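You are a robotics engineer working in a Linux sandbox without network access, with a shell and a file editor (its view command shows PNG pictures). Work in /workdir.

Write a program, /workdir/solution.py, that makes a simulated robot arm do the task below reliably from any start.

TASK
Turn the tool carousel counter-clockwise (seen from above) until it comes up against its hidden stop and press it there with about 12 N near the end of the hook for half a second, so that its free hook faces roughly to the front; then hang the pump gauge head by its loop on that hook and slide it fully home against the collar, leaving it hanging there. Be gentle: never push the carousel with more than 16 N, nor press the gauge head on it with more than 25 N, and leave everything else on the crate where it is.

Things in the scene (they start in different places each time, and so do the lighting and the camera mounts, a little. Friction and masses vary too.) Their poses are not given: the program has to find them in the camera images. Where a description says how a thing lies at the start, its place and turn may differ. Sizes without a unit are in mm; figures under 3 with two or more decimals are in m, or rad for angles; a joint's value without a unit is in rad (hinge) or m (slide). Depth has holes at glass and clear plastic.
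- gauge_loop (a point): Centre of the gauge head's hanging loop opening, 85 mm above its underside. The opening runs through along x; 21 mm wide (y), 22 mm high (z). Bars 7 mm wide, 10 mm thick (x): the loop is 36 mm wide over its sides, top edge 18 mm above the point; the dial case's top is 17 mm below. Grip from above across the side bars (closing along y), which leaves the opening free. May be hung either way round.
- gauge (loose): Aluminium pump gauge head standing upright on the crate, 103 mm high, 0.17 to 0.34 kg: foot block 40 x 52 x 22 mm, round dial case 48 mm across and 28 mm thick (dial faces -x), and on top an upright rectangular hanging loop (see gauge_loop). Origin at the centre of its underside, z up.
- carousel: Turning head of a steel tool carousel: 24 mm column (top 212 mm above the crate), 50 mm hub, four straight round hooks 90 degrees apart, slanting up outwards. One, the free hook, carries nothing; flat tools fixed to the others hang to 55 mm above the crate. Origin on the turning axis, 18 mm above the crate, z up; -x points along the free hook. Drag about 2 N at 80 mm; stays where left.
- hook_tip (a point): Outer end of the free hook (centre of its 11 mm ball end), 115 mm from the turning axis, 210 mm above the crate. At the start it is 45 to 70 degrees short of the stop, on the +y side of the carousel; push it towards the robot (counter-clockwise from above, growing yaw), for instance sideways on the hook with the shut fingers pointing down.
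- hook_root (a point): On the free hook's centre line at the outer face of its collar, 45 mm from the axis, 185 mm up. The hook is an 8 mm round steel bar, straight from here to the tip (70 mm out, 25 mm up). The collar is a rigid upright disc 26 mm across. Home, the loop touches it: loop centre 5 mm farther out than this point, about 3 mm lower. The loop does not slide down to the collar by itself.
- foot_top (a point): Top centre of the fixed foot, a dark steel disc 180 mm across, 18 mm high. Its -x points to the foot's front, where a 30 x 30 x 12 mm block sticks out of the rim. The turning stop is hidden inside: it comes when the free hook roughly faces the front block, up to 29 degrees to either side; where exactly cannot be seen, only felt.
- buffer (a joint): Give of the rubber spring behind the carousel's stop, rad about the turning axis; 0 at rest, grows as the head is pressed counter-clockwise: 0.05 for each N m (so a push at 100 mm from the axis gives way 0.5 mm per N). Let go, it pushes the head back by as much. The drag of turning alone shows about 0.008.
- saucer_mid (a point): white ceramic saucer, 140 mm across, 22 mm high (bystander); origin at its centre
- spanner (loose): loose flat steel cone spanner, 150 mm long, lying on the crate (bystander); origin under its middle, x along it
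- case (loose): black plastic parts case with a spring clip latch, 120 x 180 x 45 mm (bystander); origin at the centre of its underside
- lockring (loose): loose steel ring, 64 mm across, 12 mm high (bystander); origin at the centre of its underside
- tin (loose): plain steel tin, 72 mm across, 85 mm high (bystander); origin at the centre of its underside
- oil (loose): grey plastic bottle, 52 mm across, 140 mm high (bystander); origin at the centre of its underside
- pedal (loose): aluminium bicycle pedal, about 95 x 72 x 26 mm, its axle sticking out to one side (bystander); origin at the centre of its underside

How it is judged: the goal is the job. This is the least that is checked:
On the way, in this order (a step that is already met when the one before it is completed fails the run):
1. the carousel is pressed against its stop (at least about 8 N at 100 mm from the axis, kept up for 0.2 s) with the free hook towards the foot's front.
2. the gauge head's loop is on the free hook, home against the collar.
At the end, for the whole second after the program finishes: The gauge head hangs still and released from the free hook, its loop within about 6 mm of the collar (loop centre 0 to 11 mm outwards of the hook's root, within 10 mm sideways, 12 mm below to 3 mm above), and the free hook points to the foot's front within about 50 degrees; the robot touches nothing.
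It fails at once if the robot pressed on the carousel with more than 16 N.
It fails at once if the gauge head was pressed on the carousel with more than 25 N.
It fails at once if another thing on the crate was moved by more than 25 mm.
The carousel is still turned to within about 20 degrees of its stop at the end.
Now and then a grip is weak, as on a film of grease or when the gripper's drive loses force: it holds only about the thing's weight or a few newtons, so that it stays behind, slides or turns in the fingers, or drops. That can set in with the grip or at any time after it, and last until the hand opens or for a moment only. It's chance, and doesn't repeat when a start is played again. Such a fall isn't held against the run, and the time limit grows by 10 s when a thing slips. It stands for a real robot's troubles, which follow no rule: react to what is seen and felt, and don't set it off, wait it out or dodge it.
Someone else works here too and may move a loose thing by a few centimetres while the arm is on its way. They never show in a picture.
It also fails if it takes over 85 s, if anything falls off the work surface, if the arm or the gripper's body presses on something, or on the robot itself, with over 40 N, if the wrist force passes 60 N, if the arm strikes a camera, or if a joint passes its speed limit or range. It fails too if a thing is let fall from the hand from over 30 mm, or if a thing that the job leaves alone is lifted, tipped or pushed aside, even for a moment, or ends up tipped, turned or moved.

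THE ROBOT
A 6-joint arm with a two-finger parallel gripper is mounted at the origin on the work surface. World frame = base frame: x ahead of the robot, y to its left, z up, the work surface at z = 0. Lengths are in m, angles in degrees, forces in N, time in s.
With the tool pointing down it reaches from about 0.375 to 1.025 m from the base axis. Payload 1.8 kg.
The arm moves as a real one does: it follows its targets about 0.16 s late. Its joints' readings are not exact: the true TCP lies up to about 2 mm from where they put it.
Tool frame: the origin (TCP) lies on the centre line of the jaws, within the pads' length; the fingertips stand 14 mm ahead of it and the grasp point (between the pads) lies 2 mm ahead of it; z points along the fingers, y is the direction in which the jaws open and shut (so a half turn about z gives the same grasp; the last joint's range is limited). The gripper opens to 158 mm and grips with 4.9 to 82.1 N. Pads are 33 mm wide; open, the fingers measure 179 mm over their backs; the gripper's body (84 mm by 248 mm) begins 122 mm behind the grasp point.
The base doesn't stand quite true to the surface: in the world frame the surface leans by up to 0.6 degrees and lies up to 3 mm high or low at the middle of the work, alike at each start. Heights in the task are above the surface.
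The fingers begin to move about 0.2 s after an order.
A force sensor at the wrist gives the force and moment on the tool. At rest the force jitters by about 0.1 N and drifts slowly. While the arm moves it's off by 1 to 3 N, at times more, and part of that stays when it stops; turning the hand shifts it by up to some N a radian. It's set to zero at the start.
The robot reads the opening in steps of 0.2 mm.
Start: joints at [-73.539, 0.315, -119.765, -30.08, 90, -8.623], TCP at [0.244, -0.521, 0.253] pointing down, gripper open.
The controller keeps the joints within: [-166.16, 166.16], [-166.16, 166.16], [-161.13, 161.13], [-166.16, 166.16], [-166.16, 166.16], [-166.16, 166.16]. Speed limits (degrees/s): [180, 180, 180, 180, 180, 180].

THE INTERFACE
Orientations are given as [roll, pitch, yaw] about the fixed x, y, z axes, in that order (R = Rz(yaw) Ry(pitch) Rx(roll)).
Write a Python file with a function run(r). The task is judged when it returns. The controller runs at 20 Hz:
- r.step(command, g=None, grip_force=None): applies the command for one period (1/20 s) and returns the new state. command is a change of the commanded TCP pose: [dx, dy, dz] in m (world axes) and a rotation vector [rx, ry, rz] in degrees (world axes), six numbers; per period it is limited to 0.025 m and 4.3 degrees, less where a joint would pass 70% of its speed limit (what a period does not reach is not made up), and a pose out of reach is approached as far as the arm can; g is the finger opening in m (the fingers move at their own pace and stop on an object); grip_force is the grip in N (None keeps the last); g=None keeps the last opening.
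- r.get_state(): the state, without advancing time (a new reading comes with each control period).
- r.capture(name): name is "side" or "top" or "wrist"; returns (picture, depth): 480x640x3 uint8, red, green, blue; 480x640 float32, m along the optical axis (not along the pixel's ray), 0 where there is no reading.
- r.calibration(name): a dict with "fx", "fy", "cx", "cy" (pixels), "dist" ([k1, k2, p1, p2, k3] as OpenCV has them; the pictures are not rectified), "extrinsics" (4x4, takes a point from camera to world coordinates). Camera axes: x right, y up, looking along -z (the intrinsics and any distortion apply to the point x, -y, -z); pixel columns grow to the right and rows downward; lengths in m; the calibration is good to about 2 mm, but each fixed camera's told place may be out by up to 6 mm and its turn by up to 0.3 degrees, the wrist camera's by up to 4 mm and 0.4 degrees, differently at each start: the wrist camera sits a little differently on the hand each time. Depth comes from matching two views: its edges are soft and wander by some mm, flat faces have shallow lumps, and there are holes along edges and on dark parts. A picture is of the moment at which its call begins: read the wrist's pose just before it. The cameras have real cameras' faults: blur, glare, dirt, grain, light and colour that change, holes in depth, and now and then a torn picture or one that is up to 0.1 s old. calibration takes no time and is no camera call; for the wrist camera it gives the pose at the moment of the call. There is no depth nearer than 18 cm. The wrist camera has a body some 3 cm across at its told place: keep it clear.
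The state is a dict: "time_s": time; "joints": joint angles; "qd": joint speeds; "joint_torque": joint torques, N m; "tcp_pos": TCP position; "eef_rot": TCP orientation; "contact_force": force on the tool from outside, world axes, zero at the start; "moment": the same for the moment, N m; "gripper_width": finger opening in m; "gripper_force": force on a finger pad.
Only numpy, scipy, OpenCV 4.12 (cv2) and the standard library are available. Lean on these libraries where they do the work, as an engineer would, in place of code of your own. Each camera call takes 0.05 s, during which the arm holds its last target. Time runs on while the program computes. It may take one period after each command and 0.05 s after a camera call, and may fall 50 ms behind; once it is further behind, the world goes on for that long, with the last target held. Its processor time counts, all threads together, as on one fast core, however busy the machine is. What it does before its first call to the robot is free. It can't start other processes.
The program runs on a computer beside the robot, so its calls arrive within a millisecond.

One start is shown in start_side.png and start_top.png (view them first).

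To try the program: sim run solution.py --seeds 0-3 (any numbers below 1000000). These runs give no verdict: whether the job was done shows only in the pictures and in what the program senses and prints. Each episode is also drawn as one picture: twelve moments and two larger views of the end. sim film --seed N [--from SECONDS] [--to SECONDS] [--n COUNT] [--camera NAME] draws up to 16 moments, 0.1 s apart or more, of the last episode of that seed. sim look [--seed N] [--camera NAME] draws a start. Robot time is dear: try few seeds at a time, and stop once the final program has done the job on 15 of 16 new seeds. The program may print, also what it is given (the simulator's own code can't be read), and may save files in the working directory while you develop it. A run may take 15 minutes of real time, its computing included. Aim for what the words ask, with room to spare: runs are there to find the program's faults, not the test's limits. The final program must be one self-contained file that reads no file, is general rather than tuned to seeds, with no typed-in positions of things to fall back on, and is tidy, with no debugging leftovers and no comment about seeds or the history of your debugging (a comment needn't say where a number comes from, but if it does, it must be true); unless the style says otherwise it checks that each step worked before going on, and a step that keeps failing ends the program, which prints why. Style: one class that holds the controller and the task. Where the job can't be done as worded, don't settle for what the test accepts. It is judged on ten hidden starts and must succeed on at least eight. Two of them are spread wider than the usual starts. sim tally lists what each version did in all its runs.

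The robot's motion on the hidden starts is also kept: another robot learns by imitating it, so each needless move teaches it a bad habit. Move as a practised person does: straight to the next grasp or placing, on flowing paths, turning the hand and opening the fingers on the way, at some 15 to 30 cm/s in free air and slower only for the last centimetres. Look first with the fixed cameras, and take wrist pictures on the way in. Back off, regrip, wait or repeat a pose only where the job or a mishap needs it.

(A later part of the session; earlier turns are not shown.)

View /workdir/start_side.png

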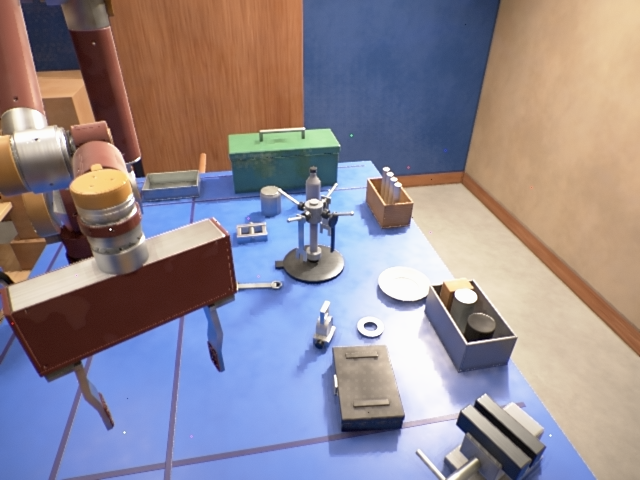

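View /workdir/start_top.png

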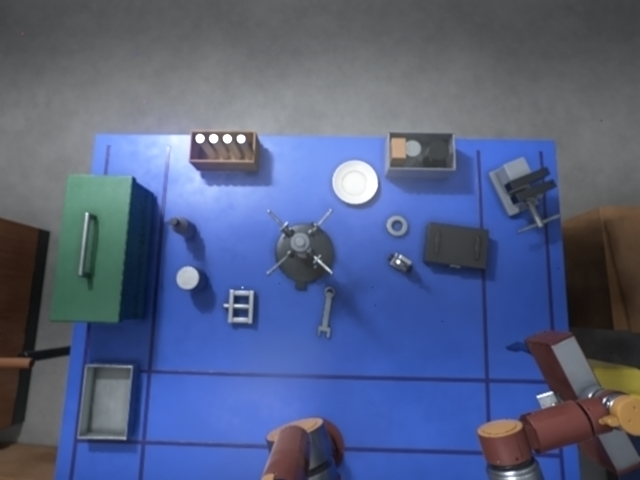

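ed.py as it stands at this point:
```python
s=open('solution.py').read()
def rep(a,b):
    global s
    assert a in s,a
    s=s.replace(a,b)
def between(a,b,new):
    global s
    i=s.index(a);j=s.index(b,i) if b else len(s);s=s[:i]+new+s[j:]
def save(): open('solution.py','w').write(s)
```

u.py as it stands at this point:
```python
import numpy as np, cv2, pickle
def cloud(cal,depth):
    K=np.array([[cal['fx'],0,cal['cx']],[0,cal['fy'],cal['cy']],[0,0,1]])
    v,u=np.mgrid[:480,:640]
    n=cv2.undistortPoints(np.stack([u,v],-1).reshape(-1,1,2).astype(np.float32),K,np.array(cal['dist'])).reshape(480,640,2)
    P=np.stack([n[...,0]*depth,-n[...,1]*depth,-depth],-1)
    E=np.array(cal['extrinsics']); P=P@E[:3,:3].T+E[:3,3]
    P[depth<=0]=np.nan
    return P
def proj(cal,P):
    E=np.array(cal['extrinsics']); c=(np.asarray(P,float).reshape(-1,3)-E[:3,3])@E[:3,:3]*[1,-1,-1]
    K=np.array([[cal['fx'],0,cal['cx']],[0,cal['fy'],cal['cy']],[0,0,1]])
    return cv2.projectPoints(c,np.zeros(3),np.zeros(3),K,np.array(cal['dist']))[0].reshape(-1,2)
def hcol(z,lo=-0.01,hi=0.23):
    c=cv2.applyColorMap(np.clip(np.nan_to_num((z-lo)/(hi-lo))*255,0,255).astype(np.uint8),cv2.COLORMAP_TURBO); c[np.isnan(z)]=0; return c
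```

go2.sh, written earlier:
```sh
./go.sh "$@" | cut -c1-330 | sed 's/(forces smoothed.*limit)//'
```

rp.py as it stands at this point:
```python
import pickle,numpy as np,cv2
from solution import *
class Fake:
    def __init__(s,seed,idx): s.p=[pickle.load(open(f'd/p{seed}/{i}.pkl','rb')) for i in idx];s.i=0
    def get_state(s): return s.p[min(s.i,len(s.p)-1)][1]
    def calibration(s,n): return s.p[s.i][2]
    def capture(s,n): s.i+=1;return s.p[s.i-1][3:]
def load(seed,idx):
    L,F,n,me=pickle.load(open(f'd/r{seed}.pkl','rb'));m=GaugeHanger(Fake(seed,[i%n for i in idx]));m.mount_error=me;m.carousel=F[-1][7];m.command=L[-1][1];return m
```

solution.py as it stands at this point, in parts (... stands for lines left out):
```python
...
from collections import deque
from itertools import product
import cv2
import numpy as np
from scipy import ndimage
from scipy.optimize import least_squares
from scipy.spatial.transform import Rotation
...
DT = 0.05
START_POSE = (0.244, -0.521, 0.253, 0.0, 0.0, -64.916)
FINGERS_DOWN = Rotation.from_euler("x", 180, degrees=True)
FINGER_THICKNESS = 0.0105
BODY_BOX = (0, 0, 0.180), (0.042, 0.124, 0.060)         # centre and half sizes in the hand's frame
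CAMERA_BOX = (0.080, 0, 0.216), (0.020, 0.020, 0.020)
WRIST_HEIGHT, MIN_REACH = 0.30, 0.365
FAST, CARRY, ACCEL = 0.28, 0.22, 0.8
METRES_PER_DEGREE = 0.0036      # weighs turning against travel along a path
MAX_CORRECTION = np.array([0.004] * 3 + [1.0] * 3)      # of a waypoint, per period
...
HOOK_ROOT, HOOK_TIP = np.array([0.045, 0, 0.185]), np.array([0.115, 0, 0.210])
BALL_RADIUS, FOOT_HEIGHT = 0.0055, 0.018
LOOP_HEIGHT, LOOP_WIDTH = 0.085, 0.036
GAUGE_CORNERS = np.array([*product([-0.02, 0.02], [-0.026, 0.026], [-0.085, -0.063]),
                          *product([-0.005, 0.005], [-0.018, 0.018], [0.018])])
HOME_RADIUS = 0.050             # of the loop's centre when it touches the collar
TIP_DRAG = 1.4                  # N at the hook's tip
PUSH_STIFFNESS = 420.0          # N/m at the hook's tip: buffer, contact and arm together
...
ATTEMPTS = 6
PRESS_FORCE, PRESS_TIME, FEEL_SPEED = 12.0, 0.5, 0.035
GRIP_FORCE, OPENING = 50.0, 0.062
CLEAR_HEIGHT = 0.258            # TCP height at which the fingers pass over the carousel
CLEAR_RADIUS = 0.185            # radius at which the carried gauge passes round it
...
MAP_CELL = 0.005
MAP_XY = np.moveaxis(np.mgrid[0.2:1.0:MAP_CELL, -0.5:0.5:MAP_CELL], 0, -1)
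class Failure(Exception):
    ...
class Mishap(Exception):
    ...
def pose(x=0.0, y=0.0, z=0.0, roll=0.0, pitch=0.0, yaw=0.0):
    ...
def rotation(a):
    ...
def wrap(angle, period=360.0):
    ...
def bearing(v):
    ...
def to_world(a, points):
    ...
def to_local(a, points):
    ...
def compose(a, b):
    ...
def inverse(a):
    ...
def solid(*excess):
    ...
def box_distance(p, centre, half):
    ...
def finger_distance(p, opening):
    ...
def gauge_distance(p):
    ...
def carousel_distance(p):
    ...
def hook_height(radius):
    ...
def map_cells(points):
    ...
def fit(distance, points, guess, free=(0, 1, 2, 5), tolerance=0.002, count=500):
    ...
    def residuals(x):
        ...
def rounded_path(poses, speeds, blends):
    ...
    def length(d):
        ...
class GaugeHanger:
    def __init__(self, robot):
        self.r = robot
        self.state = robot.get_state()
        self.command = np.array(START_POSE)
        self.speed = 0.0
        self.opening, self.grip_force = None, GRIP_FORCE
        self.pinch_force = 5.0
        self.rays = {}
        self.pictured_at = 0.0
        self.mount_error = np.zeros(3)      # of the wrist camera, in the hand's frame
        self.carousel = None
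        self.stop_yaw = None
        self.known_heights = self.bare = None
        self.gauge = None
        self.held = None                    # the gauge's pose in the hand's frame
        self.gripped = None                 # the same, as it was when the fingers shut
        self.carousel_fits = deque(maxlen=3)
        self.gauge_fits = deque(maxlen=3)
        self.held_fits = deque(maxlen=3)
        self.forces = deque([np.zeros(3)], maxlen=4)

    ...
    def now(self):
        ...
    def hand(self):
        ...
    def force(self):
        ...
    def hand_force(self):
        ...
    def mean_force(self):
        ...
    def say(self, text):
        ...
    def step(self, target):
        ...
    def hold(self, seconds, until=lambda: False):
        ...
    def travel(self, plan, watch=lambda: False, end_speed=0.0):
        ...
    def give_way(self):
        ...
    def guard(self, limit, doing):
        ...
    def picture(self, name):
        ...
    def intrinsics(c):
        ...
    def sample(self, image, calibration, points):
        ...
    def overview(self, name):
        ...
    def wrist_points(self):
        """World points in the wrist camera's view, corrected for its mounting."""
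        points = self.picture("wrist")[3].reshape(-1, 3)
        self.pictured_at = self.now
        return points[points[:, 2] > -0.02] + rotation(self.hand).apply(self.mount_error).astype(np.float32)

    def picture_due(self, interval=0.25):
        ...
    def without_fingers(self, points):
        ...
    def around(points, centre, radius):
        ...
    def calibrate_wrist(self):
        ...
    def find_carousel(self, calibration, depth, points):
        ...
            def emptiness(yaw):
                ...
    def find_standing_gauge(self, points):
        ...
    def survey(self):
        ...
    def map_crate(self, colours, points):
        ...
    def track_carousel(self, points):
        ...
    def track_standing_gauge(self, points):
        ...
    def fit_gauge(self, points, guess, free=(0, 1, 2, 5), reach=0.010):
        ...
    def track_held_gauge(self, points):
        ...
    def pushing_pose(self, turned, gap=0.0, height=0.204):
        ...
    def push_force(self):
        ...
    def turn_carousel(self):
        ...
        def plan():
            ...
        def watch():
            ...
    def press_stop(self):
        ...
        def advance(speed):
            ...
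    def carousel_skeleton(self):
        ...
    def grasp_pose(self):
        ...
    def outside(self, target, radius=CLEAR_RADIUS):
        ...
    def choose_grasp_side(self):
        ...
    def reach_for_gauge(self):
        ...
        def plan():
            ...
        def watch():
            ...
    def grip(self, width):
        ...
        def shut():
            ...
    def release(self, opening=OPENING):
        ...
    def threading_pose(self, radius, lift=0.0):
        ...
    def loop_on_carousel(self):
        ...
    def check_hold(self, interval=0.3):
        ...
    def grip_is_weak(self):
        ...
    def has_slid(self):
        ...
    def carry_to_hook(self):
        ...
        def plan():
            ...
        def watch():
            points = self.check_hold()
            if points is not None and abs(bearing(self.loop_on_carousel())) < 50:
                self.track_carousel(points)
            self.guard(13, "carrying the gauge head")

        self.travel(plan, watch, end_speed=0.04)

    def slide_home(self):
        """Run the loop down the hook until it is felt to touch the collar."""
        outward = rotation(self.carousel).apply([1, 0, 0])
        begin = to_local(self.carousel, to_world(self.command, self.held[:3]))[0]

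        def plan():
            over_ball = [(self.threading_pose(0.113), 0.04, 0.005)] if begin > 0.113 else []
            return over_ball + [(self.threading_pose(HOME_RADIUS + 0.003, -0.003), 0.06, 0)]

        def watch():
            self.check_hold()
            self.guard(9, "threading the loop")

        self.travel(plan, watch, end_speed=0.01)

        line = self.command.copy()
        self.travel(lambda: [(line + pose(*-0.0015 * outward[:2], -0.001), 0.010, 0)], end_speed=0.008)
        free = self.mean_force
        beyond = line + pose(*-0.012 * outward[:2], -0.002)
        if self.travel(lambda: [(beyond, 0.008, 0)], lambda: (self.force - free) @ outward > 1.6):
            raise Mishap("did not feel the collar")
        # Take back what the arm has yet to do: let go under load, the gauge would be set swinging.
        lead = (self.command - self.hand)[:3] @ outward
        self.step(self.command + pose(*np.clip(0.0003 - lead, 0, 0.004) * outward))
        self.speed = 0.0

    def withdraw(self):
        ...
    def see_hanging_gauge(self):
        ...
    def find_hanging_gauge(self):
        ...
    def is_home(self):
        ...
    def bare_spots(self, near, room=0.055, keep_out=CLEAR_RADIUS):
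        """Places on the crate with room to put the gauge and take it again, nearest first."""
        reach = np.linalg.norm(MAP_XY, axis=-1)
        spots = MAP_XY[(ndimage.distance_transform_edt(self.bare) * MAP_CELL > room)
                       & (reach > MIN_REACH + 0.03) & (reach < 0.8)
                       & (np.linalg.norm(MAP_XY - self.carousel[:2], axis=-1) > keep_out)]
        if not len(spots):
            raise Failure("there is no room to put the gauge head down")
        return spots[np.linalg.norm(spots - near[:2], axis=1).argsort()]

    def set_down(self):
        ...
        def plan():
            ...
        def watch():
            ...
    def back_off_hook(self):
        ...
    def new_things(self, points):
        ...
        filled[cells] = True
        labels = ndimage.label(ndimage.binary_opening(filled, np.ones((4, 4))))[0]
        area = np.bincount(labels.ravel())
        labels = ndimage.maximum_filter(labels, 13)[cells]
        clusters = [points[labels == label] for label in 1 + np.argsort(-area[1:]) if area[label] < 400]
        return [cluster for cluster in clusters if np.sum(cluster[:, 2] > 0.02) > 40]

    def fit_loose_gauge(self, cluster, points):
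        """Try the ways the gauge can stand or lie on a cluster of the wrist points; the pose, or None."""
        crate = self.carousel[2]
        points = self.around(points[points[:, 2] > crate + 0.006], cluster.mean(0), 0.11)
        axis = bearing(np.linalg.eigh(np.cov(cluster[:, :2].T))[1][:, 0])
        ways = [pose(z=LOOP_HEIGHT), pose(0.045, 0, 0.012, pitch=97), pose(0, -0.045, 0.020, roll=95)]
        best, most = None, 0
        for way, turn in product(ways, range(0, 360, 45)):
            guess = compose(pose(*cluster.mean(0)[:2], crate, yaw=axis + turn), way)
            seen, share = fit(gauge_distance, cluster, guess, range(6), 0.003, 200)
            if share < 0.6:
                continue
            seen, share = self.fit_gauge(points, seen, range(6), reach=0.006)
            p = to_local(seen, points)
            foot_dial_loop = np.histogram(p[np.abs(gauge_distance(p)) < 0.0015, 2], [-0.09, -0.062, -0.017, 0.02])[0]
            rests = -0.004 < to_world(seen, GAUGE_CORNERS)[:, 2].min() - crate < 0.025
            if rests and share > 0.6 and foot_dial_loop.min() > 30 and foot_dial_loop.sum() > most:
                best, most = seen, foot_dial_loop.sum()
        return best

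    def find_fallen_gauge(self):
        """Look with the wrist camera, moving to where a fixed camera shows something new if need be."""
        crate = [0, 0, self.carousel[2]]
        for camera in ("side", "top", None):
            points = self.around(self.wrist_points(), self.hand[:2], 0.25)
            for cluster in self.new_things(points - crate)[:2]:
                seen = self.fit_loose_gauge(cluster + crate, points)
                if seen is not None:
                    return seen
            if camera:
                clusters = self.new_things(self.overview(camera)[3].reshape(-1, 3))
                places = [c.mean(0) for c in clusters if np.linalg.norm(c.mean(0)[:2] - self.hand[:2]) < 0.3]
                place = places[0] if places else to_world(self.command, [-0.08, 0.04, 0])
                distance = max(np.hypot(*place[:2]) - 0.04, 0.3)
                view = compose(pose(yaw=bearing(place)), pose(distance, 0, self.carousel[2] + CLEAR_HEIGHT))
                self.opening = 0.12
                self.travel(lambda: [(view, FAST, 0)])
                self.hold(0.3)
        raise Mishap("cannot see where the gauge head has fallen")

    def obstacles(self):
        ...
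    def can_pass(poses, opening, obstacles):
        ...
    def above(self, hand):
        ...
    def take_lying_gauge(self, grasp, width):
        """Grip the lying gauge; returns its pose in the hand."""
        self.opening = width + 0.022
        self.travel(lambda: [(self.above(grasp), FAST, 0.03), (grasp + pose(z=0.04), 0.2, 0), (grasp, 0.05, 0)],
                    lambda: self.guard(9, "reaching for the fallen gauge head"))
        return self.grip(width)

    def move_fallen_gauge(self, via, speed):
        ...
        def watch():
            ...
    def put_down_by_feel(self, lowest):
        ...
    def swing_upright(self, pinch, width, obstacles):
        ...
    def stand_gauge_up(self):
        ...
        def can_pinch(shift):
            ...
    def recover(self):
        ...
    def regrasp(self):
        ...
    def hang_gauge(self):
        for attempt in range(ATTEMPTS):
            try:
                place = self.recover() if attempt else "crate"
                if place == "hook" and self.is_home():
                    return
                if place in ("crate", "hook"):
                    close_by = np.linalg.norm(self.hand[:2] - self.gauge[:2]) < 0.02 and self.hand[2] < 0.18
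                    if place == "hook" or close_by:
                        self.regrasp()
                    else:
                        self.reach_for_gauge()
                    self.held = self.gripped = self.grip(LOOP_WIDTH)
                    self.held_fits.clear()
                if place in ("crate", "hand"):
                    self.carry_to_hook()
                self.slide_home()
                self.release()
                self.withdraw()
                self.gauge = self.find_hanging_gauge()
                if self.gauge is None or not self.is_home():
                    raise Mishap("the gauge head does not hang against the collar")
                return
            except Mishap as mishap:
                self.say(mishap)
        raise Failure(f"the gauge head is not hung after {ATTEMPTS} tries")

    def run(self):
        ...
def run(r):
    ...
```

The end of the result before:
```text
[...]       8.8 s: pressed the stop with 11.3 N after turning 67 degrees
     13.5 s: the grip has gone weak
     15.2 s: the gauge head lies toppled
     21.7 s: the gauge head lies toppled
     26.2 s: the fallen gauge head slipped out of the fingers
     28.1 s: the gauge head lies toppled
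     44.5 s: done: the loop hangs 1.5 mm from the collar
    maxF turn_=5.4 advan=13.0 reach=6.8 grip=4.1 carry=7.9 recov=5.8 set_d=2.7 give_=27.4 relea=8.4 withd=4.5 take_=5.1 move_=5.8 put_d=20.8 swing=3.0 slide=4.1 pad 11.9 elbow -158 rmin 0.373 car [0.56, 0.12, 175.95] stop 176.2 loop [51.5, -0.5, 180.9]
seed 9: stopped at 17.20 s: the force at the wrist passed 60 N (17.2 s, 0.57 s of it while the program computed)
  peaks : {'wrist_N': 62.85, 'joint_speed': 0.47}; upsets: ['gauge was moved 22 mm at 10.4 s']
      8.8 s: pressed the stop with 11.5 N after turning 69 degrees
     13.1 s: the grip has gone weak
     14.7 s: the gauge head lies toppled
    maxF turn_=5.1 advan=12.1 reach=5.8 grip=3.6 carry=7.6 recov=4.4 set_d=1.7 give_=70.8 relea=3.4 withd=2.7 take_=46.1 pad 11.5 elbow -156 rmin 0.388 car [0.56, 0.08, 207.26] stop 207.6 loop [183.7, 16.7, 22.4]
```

```bash
cd /workdir; python3 - <<'E'
import pickle,numpy as np
np.set_printoptions(precision=1,suppress=True,linewidth=200)
for seed,a,b in((9,15.2,17.3),(1,23,25.4)):
  L,F,n,me=pickle.load(open(f'd/r{seed}.pkl','rb'))
  for i,(ph,c,s) in enumerate(L):
    if a<s['time_s']<b and (i%4==0 or np.linalg.norm(s['contact_force'])>8): print(round(s['time_s'],2),ph[:6],c*([1000]*3+[1]*3),s['tcp_pos']*1000,s['joints'][[1,2,3]],s['contact_force'],s['moment'],round(s['gripper_width']*1000),round(s['gripper_force']))
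E
sim film --seed 9 --from 16.4 --to 17.2 --n 4 --camera wrist;sim film --seed 1 --from 24.3 --to 25 --n 4 --camera side; sim film --seed 1 --from 20 --to 25 --n 8 --camera wrist; python3 - <<'E'
import cv2,glob,os,numpy as np
f=sorted(glob.glob('pics/part*'),key=os.path.getmtime)[-3:];I=[cv2.imread(x) for x in f]
cv2.imwrite('d/f.png',np.vstack([cv2.resize(i,(1200,i.shape[0]*1200//i.shape[1])) for i in I]))
E
```

View /workdir/d/f.png

```text
15.32 take_l [441.5 -44.9 260.6   0.    0.   39.6] [441.2 -44.7 259.9] [ -19.1 -134.2  -25.1] [-0.6 -0.1 -0.5] [0. 0. 0.] 62 0
15.53 take_l [421.5 -46.  260.7   0.    0.   44.9] [436.3 -43.9 264.3] [ -20.5 -134.7  -24.6] [ 0.5  0.9 -0.1] [ 0.1 -0.2  0. ] 67 0
15.72 take_l [387.3 -47.9 249.4   0.    0.   54. ] [405.9 -45.1 262.2] [ -25.6 -137.8  -22.8] [-1.4 -0.6  1.6] [ 0.   0.1 -0. ] 70 0
15.93 take_l [382.9 -48.1 208.5   0.    0.   55.2] [386.2 -45.4 233.1] [ -26.7 -142.6  -26.2] [-2.1 -1.1  0.7] [-0.   0.2 -0. ] 70 0
16.12 take_l [382.9 -48.1 163.6   0.    0.   55.2] [385.7 -45.9 190.3] [ -22.1 -147.1  -35.4] [-1.   1.8 -1.4] [0.  0.1 0. ] 70 0
16.32 take_l [382.9 -48.1 118.6   0.    0.   55.2] [387.3 -46.3 146. ] [ -14.7 -150.9  -46.7] [-0.5 -0.3  1. ] [ 0.1  0.  -0. ] 70 0
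16.52 take_l [382.9 -48.1  80.5   0.    0.   55.2] [388.1 -46.8 102.6] [  -5.1 -153.8  -59.1] [-0.2  0.4 -1. ] [0. 0. 0.] 70 0
16.73 take_l [382.9 -48.1  63.1   0.    0.   55.2] [387.8 -46.7  74.4] [   2.2 -155.2  -67.7] [-1.1  0.1 -0.5] [ 0.   0.1 -0. ] 70 0
16.93 take_l [382.9 -48.1  47.6   0.    0.   55.2] [389.5 -47.3  59. ] [   6.9 -155.7  -73.1] [-1.  -0.6 -1.3] [ 0.  0. -0.] 70 0
17.12 take_l [382.9 -48.1  31.6   0.    0.   55.2] [392.2 -48.2  45. ] [  11.7 -156.1  -78.8] [-11.1   3.2  44.7] [1.5 4.2 0. ] 70 22
17.18 give_w [382.9 -48.1  28.5   0.    0.   55.2] [398.7 -50.3  45.6] [  12.8 -156.   -80.7] [-12.8   5.1  69.4] [2.  5.7 0.2] 70 35
23.2 take_l [531.6 454.6 259.4   0.    0.  114.1] [538.6 439.4 262. ] [  14.2 -102.5  -26.9] [ 1.5 -2.  -0.1] [-0.3 -0.   0. ] 51 0
23.4 take_l [521.4 485.9 246.    0.    0.  114.3] [527.3 471.5 258.3] [  15.8 -100.8  -26.8] [-1.3  0.7  2.7] [0.1 0.  0. ] 32 0
23.6 take_l [520.5 488.9 206.3   0.    0.  114.3] [522.6 489.5 229. ] [  18.6 -101.6  -30.4] [-0.5  0.6  2.7] [ 0.1 -0.   0. ] 32 0
23.8 take_l [520.5 488.9 160.6   0.    0.  114.3] [521.4 490.4 183.6] [  21.9 -104.   -35.8] [-0.  -0.9  0. ] [0. 0. 0.] 32 0
24.0 take_l [520.5 488.9 114.3   0.    0.  114.3] [521.9 490.8 138.3] [  25.7 -106.1  -41.7] [0.3 3.2 0. ] [0. 0. 0.] 32 0
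24.2 take_l [520.5 488.9  73.9   0.    0.  114.3] [521.8 490.7  93.2] [  29.9 -107.5  -47.2] [-1.2  0.1  1.6] [ 0.1  0.  -0. ] 32 0
24.4 take_l [520.5 488.9  54.1   0.    0.  114.3] [521.2 490.2  62.4] [  32.9 -108.2  -50.9] [-0.6  0.  -1.2] [0. 0. 0.] 32 0
24.6 take_l [520.5 488.9  38.    0.    0.  114.3] [522.8 491.3  48.3] [  34.5 -108.6  -53.5] [-10.5  -7.8  16.8] [-0.4  0.5  0.2] 31 10
24.65 give_w [520.5 488.9  33.9   0.    0.  114.3] [525.2 492.8  47.9] [  34.8 -108.5  -54.2] [-8.  -6.3 22.3] [-0.3  0.1 -0.1] 28 11
24.7 give_w [520.6 489.3  41.9  -0.2  -0.  114.3] [527.2 494.   47.6] [  35.  -108.4  -54.6] [-6.7 -5.1 23. ] [-0.1  0.2  0.1] 25 12
24.75 recove [520.7 489.7  49.9  -0.4  -0.1 114.4] [526.6 493.6  47.7] [  34.9 -108.5  -54.6] [-7.6 -7.1 17.3] [-0.5  0.5 -0. ] 26 9
24.8 recove [520.7 489.7  49.9  -0.4  -0.1 114.4] [525.4 493.   47.8] [  34.8 -108.6  -54.5] [-7.6 -6.8 12.4] [-0.6  0.6 -0. ] 29 7
24.85 releas [520.7 489.7  49.9  -0.4  -0.1 114.4] [524.1 492.4  48. ] [  34.7 -108.7  -54.4] [-5.2 -3.2  7.7] [-0.2  0.5  0.1] 31 4
25.0 withdr [520.7 489.7  55.9  -0.4  -0.1 114.4] [522.2 491.1  48.5] [  34.4 -108.8  -53.8] [ 1.   0.8 -0.4] [ 0.1 -0.   0. ] 32 0
25.2 withdr [520.7 489.7  89.9  -0.3  -0.1 114.4] [518.3 488.1  67.5] [  32.1 -108.8  -50.9] [ 0.2  0.4 -0.6] [0. 0. 0.] 32 0
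picture: /workdir/pics/part_2_9.png
picture: /workdir/pics/part_3_1.png
picture: /workdir/pics/part_4_1.png
```

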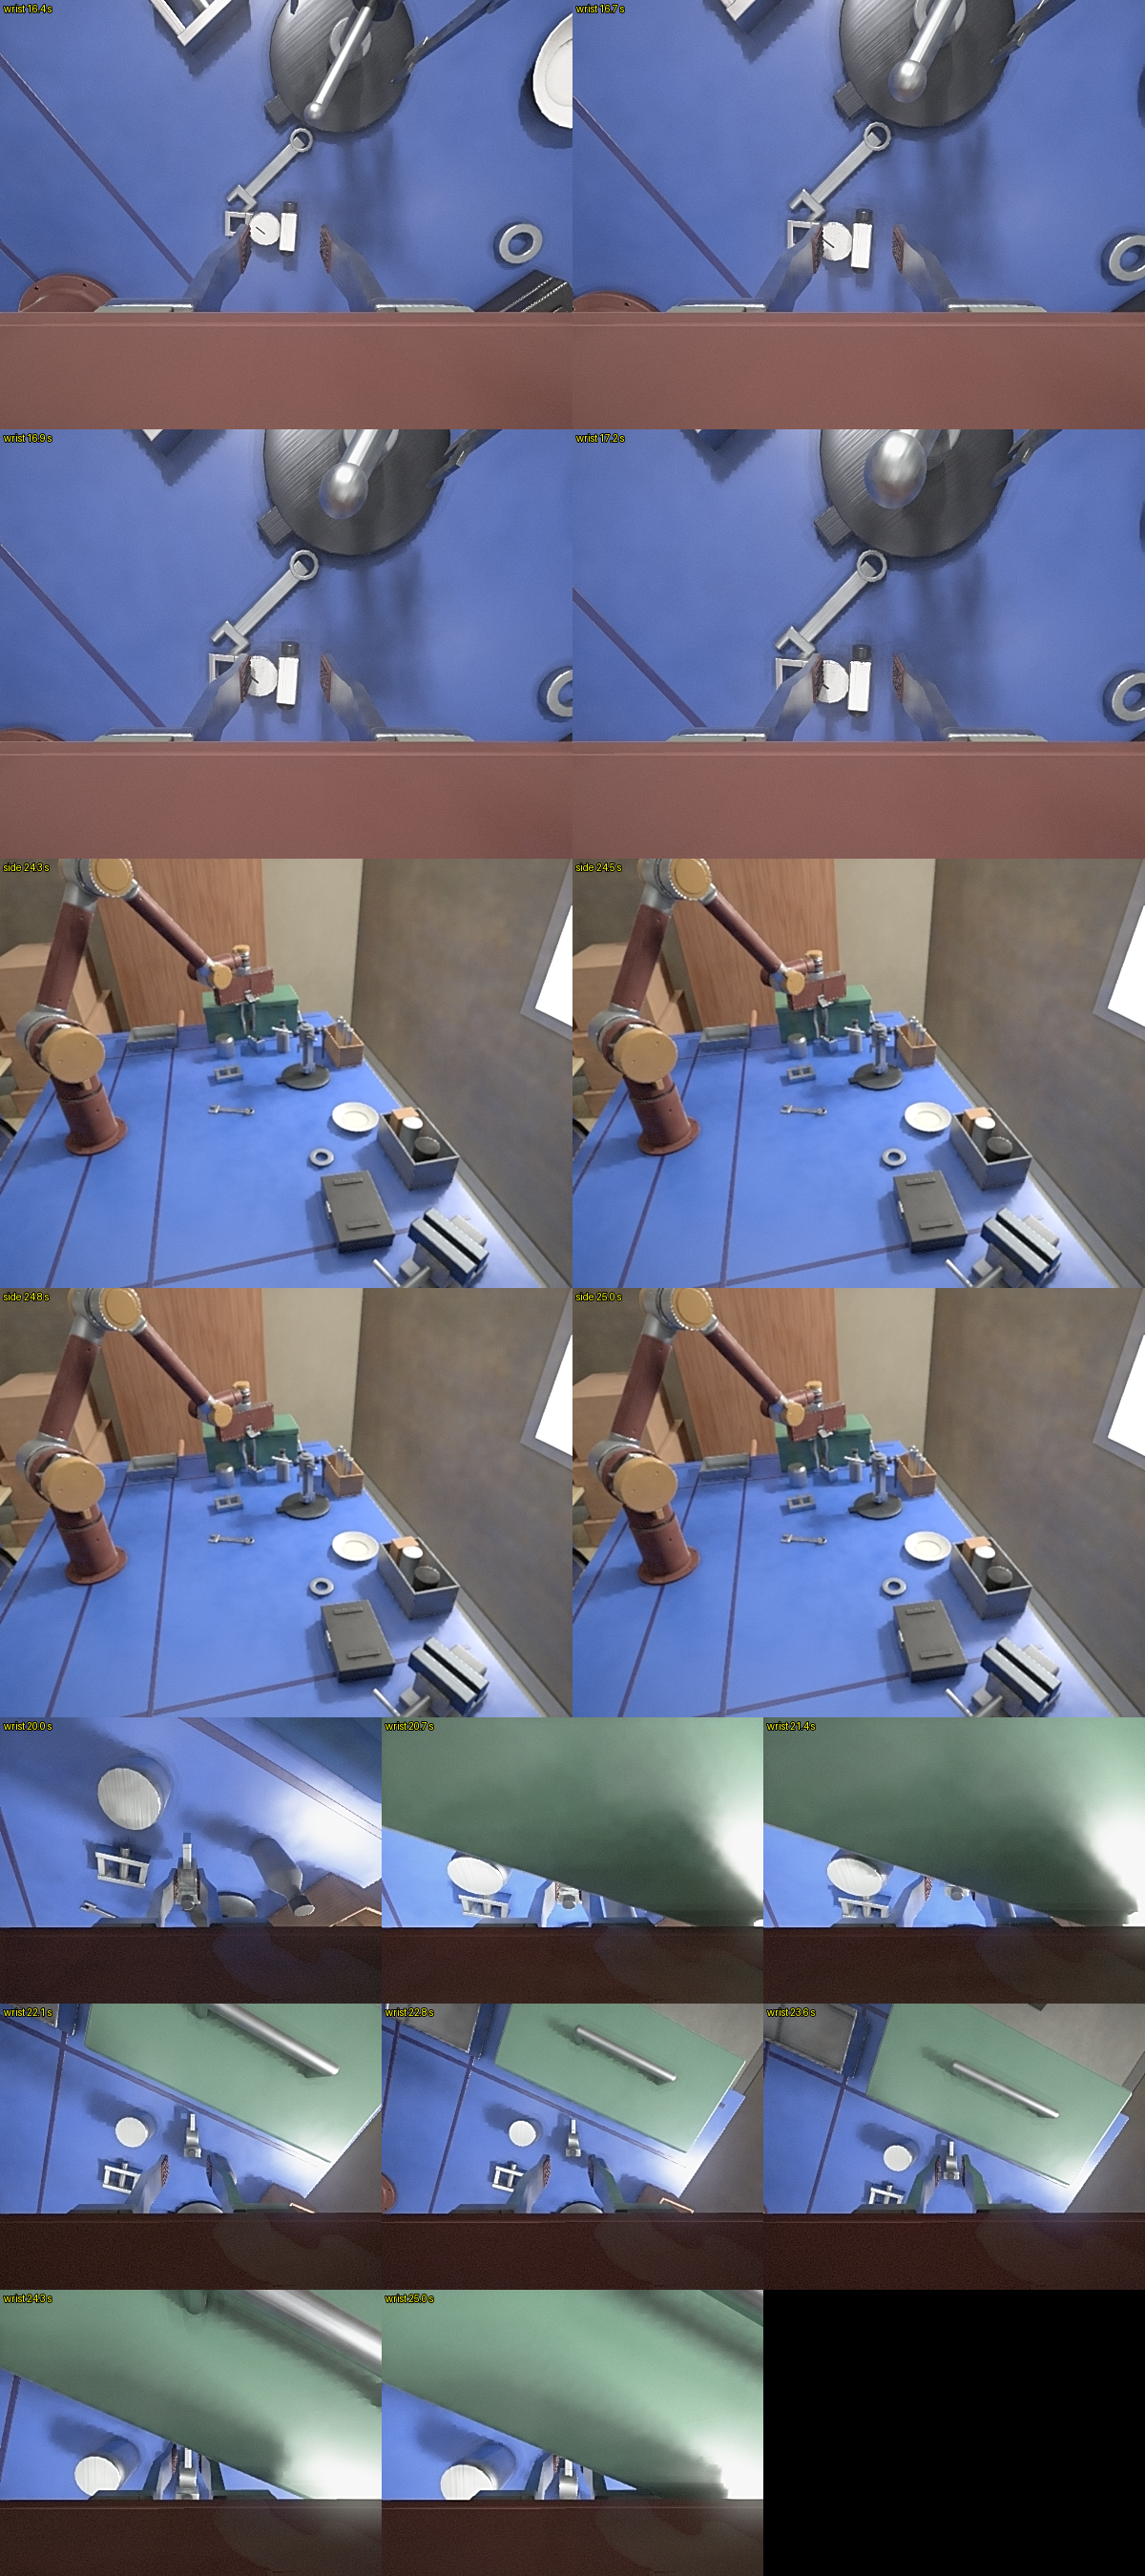

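```bash
cd /workdir; python3 - <<'E'
from ed import *
rep('''        points = self.picture("wrist")[3].reshape(-1, 3)
        self.pictured_at = self.now
''','''        calibration, _, depth, points = self.picture("wrist")
        points = points.reshape(-1, 3)
        self.pictured_at, self.wrist_view = self.now, (depth, calibration)
''')
rep("        self.pictured_at = 0.0\n","        self.pictured_at, self.wrist_view = 0.0, None\n")
between("    def fit_loose_gauge","    def find_fallen_gauge",'''    def agreement(self, gauge):
        """How well a gauge pose matches the last wrist picture: it should be seen, not seen through."""
        grid = np.mgrid[-0.0175:0.02:0.005, -0.0245:0.026:0.0035, -0.0825:0.018:0.0035].reshape(3, -1).T
        model = grid[gauge_distance(grid) < -0.001]
        points = to_world(gauge, model) - rotation(self.hand).apply(self.mount_error)
        seen, expected = self.sample(*self.wrist_view, points)
        part = np.digitize(model[:, 2], [-0.063, -0.018])       # foot, dial, loop
        return min(np.mean(seen[part == i] < expected[part == i] + 0.002) for i in range(3))

    def fit_loose_gauge(self, cluster, points):
        """Try the ways the gauge can stand or lie on a cluster of the wrist points; the pose, or None."""
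        crate = self.carousel[2]
        points = self.around(points[points[:, 2] > crate + 0.007], cluster.mean(0), 0.11)
        centre = cluster[cluster[:, 2] > crate + 0.02].mean(0)
        ways = [pose(z=LOOP_HEIGHT), pose(0.054, 0, 0.012, pitch=97), pose(0, -0.048, 0.020, roll=95)]
        guesses = [compose(pose(*centre[:2], crate, yaw=yaw), way) for way in ways for yaw in range(0, 360, 30)]
        rough = [fit(gauge_distance, cluster, guess, tolerance=0.003, count=200) for guess in guesses]
        best, most = None, 200
        for guess, _ in sorted(rough, key=lambda result: -result[1])[:8]:
            seen, share = self.fit_gauge(points, guess, range(6), reach=0.008)
            rests = -0.004 < to_world(seen, GAUGE_CORNERS)[:, 2].min() - crate < 0.025
            agreement = self.agreement(seen)
            support = agreement * np.sum(np.abs(gauge_distance(to_local(seen, points))) < 0.0012)
            if rests and share > 0.6 and agreement > 0.85 and support > most:
                best, most = seen, support
        return best

''')
rep("""        spots = MAP_XY[(ndimage.distance_transform_edt(self.bare) * MAP_CELL > room)
""","""        spots = MAP_XY[(ndimage.distance_transform_edt(self.bare) * MAP_CELL > room) & (np.abs(MAP_XY[..., 1]) < 0.3)
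""")
rep("(grasp + pose(z=0.04), 0.2, 0), (grasp, 0.05, 0)]","(grasp + pose(z=0.04), 0.2, 0), (grasp, 0.035, 0)]")
save()
E
cat > t2.py <<'E'
from rp import *
from u import proj
import time
T=[]
for seed in (0,1,2,3,5,7,8,9,10):
    L,F,n,me=pickle.load(open(f'd/r{seed}.pkl','rb'))
    ts=sorted({f[0] for f in F if 'loose' in f[1]})[:4]
    for i in range(n):
        p=pickle.load(open(f'd/p{seed}/{i}.pkl','rb'))
        if p[0]=='wrist' and p[1]['time_s'] in ts:
            m=load(seed,[1,i]);c=m.carousel;m.survey();m.carousel=c;crate=[0,0,c[2]];t=time.time()
            P=m.around(m.wrist_points(),m.hand[:2],.25);cl=m.new_things(P-crate)[:2];g=None
            for k in cl:
                g=m.fit_loose_gauge(k+crate,P)
                if g is not None:break
            if not cl: continue
            u,v=proj(p[2],(k if g is not None else cl[0]).mean(0))[0].astype(int);im=cv2.resize(np.pad(p[3],((50,50),(50,50),(0,0)))[v:v+100,u:u+100,::-1],None,fx=2.5,fy=2.5)
            if g is not None:
                for q in proj(p[2],to_world(g,GAUGE_CORNERS)-rotation(m.hand).apply(me)): cv2.circle(im,tuple(((q-[u,v]+50.5)*2.5).astype(int)),2,(0,0,255),-1)
            cv2.putText(im,f"{seed} {'none' if g is None else round(m.agreement(g),2)} {time.time()-t:.1f}s",(3,15),0,.5,(0,255,255));T.append(im)
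T+=[T[0]*0]*(-len(T)%6);cv2.imwrite('d/f.png',np.vstack([np.hstack(T[i:i+6]) for i in range(0,len(T),6)]))
E
python3 t2.py
```

View /workdir/d/f.png

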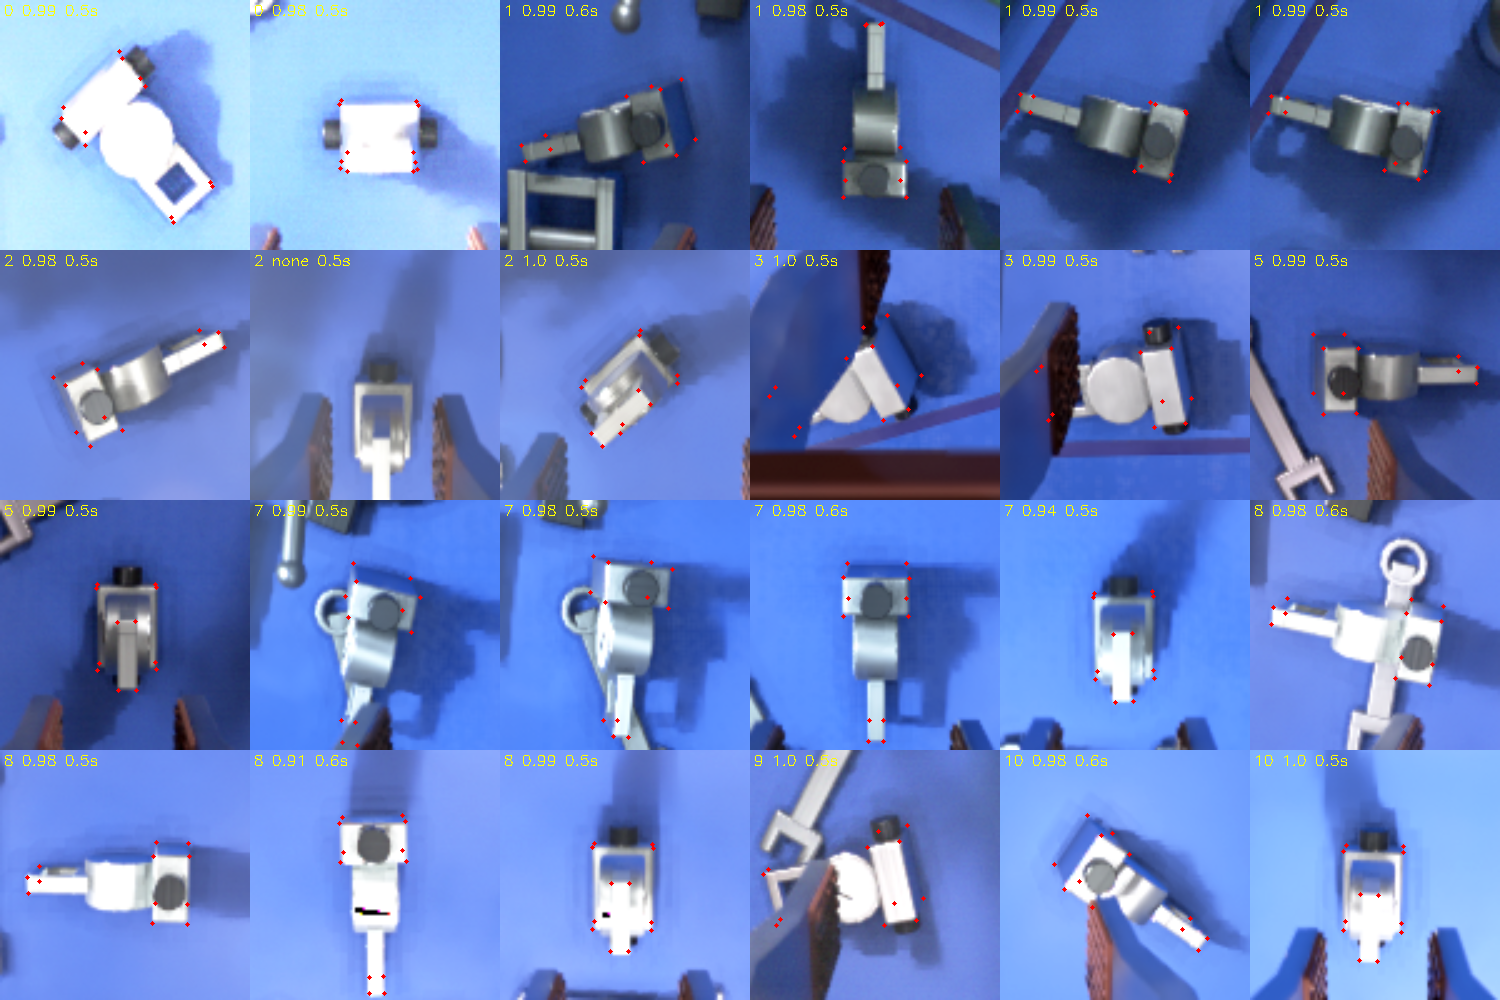

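```bash
cd /workdir; python3 - <<'E'
from ed import *
rep("""        part = np.digitize""","""        if np.mean(seen > expected - 0.11) < 0.7:
            return 0.0
        part = np.digitize""")
save()
E
cat > inj_hook.py <<'E'
T0=[]
def INJECT(m,ph,g,f):
    if ph=='slide_home' and not T0 and m.loop_on_carousel()[0]<.108: T0.append(m.now)
    if T0 and m.now<T0[0]+.3: return .040,f
    return g,f
E
INJ=inj_drop.py bash go2.sh 1 9 4 12; INJ=inj_hook.py bash go2.sh 0 6
```

```text
seed 1: ran (46.97 s, 2.22 s of it while the program computed)
  peaks : {'wrist_N': 14.28, 'joint_speed': 0.49}
      8.6 s: pressed the stop with 11.2 N after turning 57 degrees
     13.1 s: the gauge head has slid in the fingers
     15.0 s: the gauge head lies toppled
     22.2 s: the gauge head lies toppled
     26.9 s: the fallen gauge head slipped out of the fingers
     28.8 s: the gauge head lies toppled
     45.3 s: done: the loop hangs 1.5 mm from the collar
    maxF turn_=5.9 advan=13.5 reach=5.9 grip=3.3 carry=6.3 recov=5.1 set_d=1.8 give_=17.0 relea=11.7 withd=3.5 take_=4.4 move_=5.3 put_d=12.7 swing=3.5 slide=3.7 pad 11.6 elbow -143 rmin 0.456 car [0.69, 0.17, 180.23] stop 180.5 loop [51.5, -0.5, 180.9]
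seed 9: ran (41.39 s, 1.44 s of it while the program computed)
  peaks : {'wrist_N': 11.66, 'joint_speed': 0.52}; upsets: ['gauge was moved 22 mm at 10.5 s']
      8.8 s: pressed the stop with 11.5 N after turning 69 degrees
     13.2 s: the grip has gone weak
     14.7 s: the gauge head lies toppled
     22.9 s: the gauge head lies toppled
     39.9 s: done: the loop hangs 1.3 mm from the collar
    maxF turn_=5.6 advan=12.2 reach=6.3 grip=3.2 carry=9.4 recov=4.4 set_d=2.1 give_=9.3 relea=5.5 withd=3.1 take_=4.4 move_=6.2 put_d=5.2 swing=4.4 slide=5.1 pad 11.5 elbow -159 rmin 0.35 car [0.56, 0.08, 207.36] stop 208.1 loop [51.3, 1.3, 180.8]
seed 4: ran (40.0 s, 1.5 s of it while the program computed)
  peaks : {'wrist_N': 13.06, 'joint_speed': 0.6}
      8.0 s: pressed the stop with 11.5 N after turning 49 degrees
     11.2 s: the grip has gone weak
     14.7 s: the grip has gone weak
     16.4 s: the gauge head lies toppled
     23.0 s: the gauge head lies toppled
     38.5 s: done: the loop hangs 1.2 mm from the collar
    maxF turn_=5.2 advan=13.2 reach=5.9 grip=3.4 carry=7.7 recov=2.8 set_d=1.8 relea=8.6 regra=0.8 give_=13.8 withd=3.7 take_=3.8 move_=5.5 put_d=5.4 swing=3.3 slide=3.8 pad 12.2 elbow -157 rmin 0.386 car [0.7, -0.03, 156.84] stop 156.5 loop [51.2, 0.5, 180.9]
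seed 12: ran (35.29 s, 1.24 s of it while the program computed)
  peaks : {'wrist_N': 13.46, 'joint_speed': 0.52}
      8.3 s: pressed the stop with 11.2 N after turning 49 degrees
     13.7 s: the grip has gone weak
     15.3 s: the gauge head lies toppled
     33.7 s: done: the loop hangs 1.6 mm from the collar
    maxF turn_=6.8 advan=11.9 reach=5.4 grip=4.2 carry=7.5 recov=4.7 set_d=1.7 give_=14.5 relea=10.8 withd=3.2 take_=3.4 move_=4.4 swing=3.5 put_d=9.5 slide=4.6 pad 11.4 elbow -144 rmin 0.436 car [0.62, 0.22, 154.27] stop 155.0 loop [51.6, -0.5, 180.6]
seed 0: ran (17.29 s, 0.24 s of it while the program computed)
  peaks : {'wrist_N': 11.45, 'joint_speed': 0.38}
      8.3 s: pressed the stop with 11.7 N after turning 57 degrees
     14.0 s: the grip has gone weak
     15.8 s: done: the loop hangs 1.2 mm from the collar
    maxF turn_=5.0 advan=11.8 reach=6.7 grip=4.1 carry=7.8 slide=4.6 recov=2.0 relea=1.3 withd=2.8 pad 11.4 elbow -132 rmin 0.489 car [0.69, -0.0, 187.79] stop 188.4 loop [51.2, -1.0, 180.9]
seed 6: ran (17.72 s, 0.23 s of it while the program computed)
  peaks : {'wrist_N': 12.27, 'joint_speed': 0.29}
      8.0 s: pressed the stop with 11.5 N after turning 55 degrees
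     14.5 s: the grip has gone weak
     16.3 s: done: the loop hangs 1.2 mm from the collar
    maxF turn_=5.8 advan=12.8 reach=5.3 grip=7.4 carry=6.7 slide=3.2 recov=1.8 relea=1.1 withd=2.3 pad 11.8 elbow -149 rmin 0.339 car [0.5, 0.11, 169.03] stop 170.4 loop [51.2, -1.5, 181.0]
```

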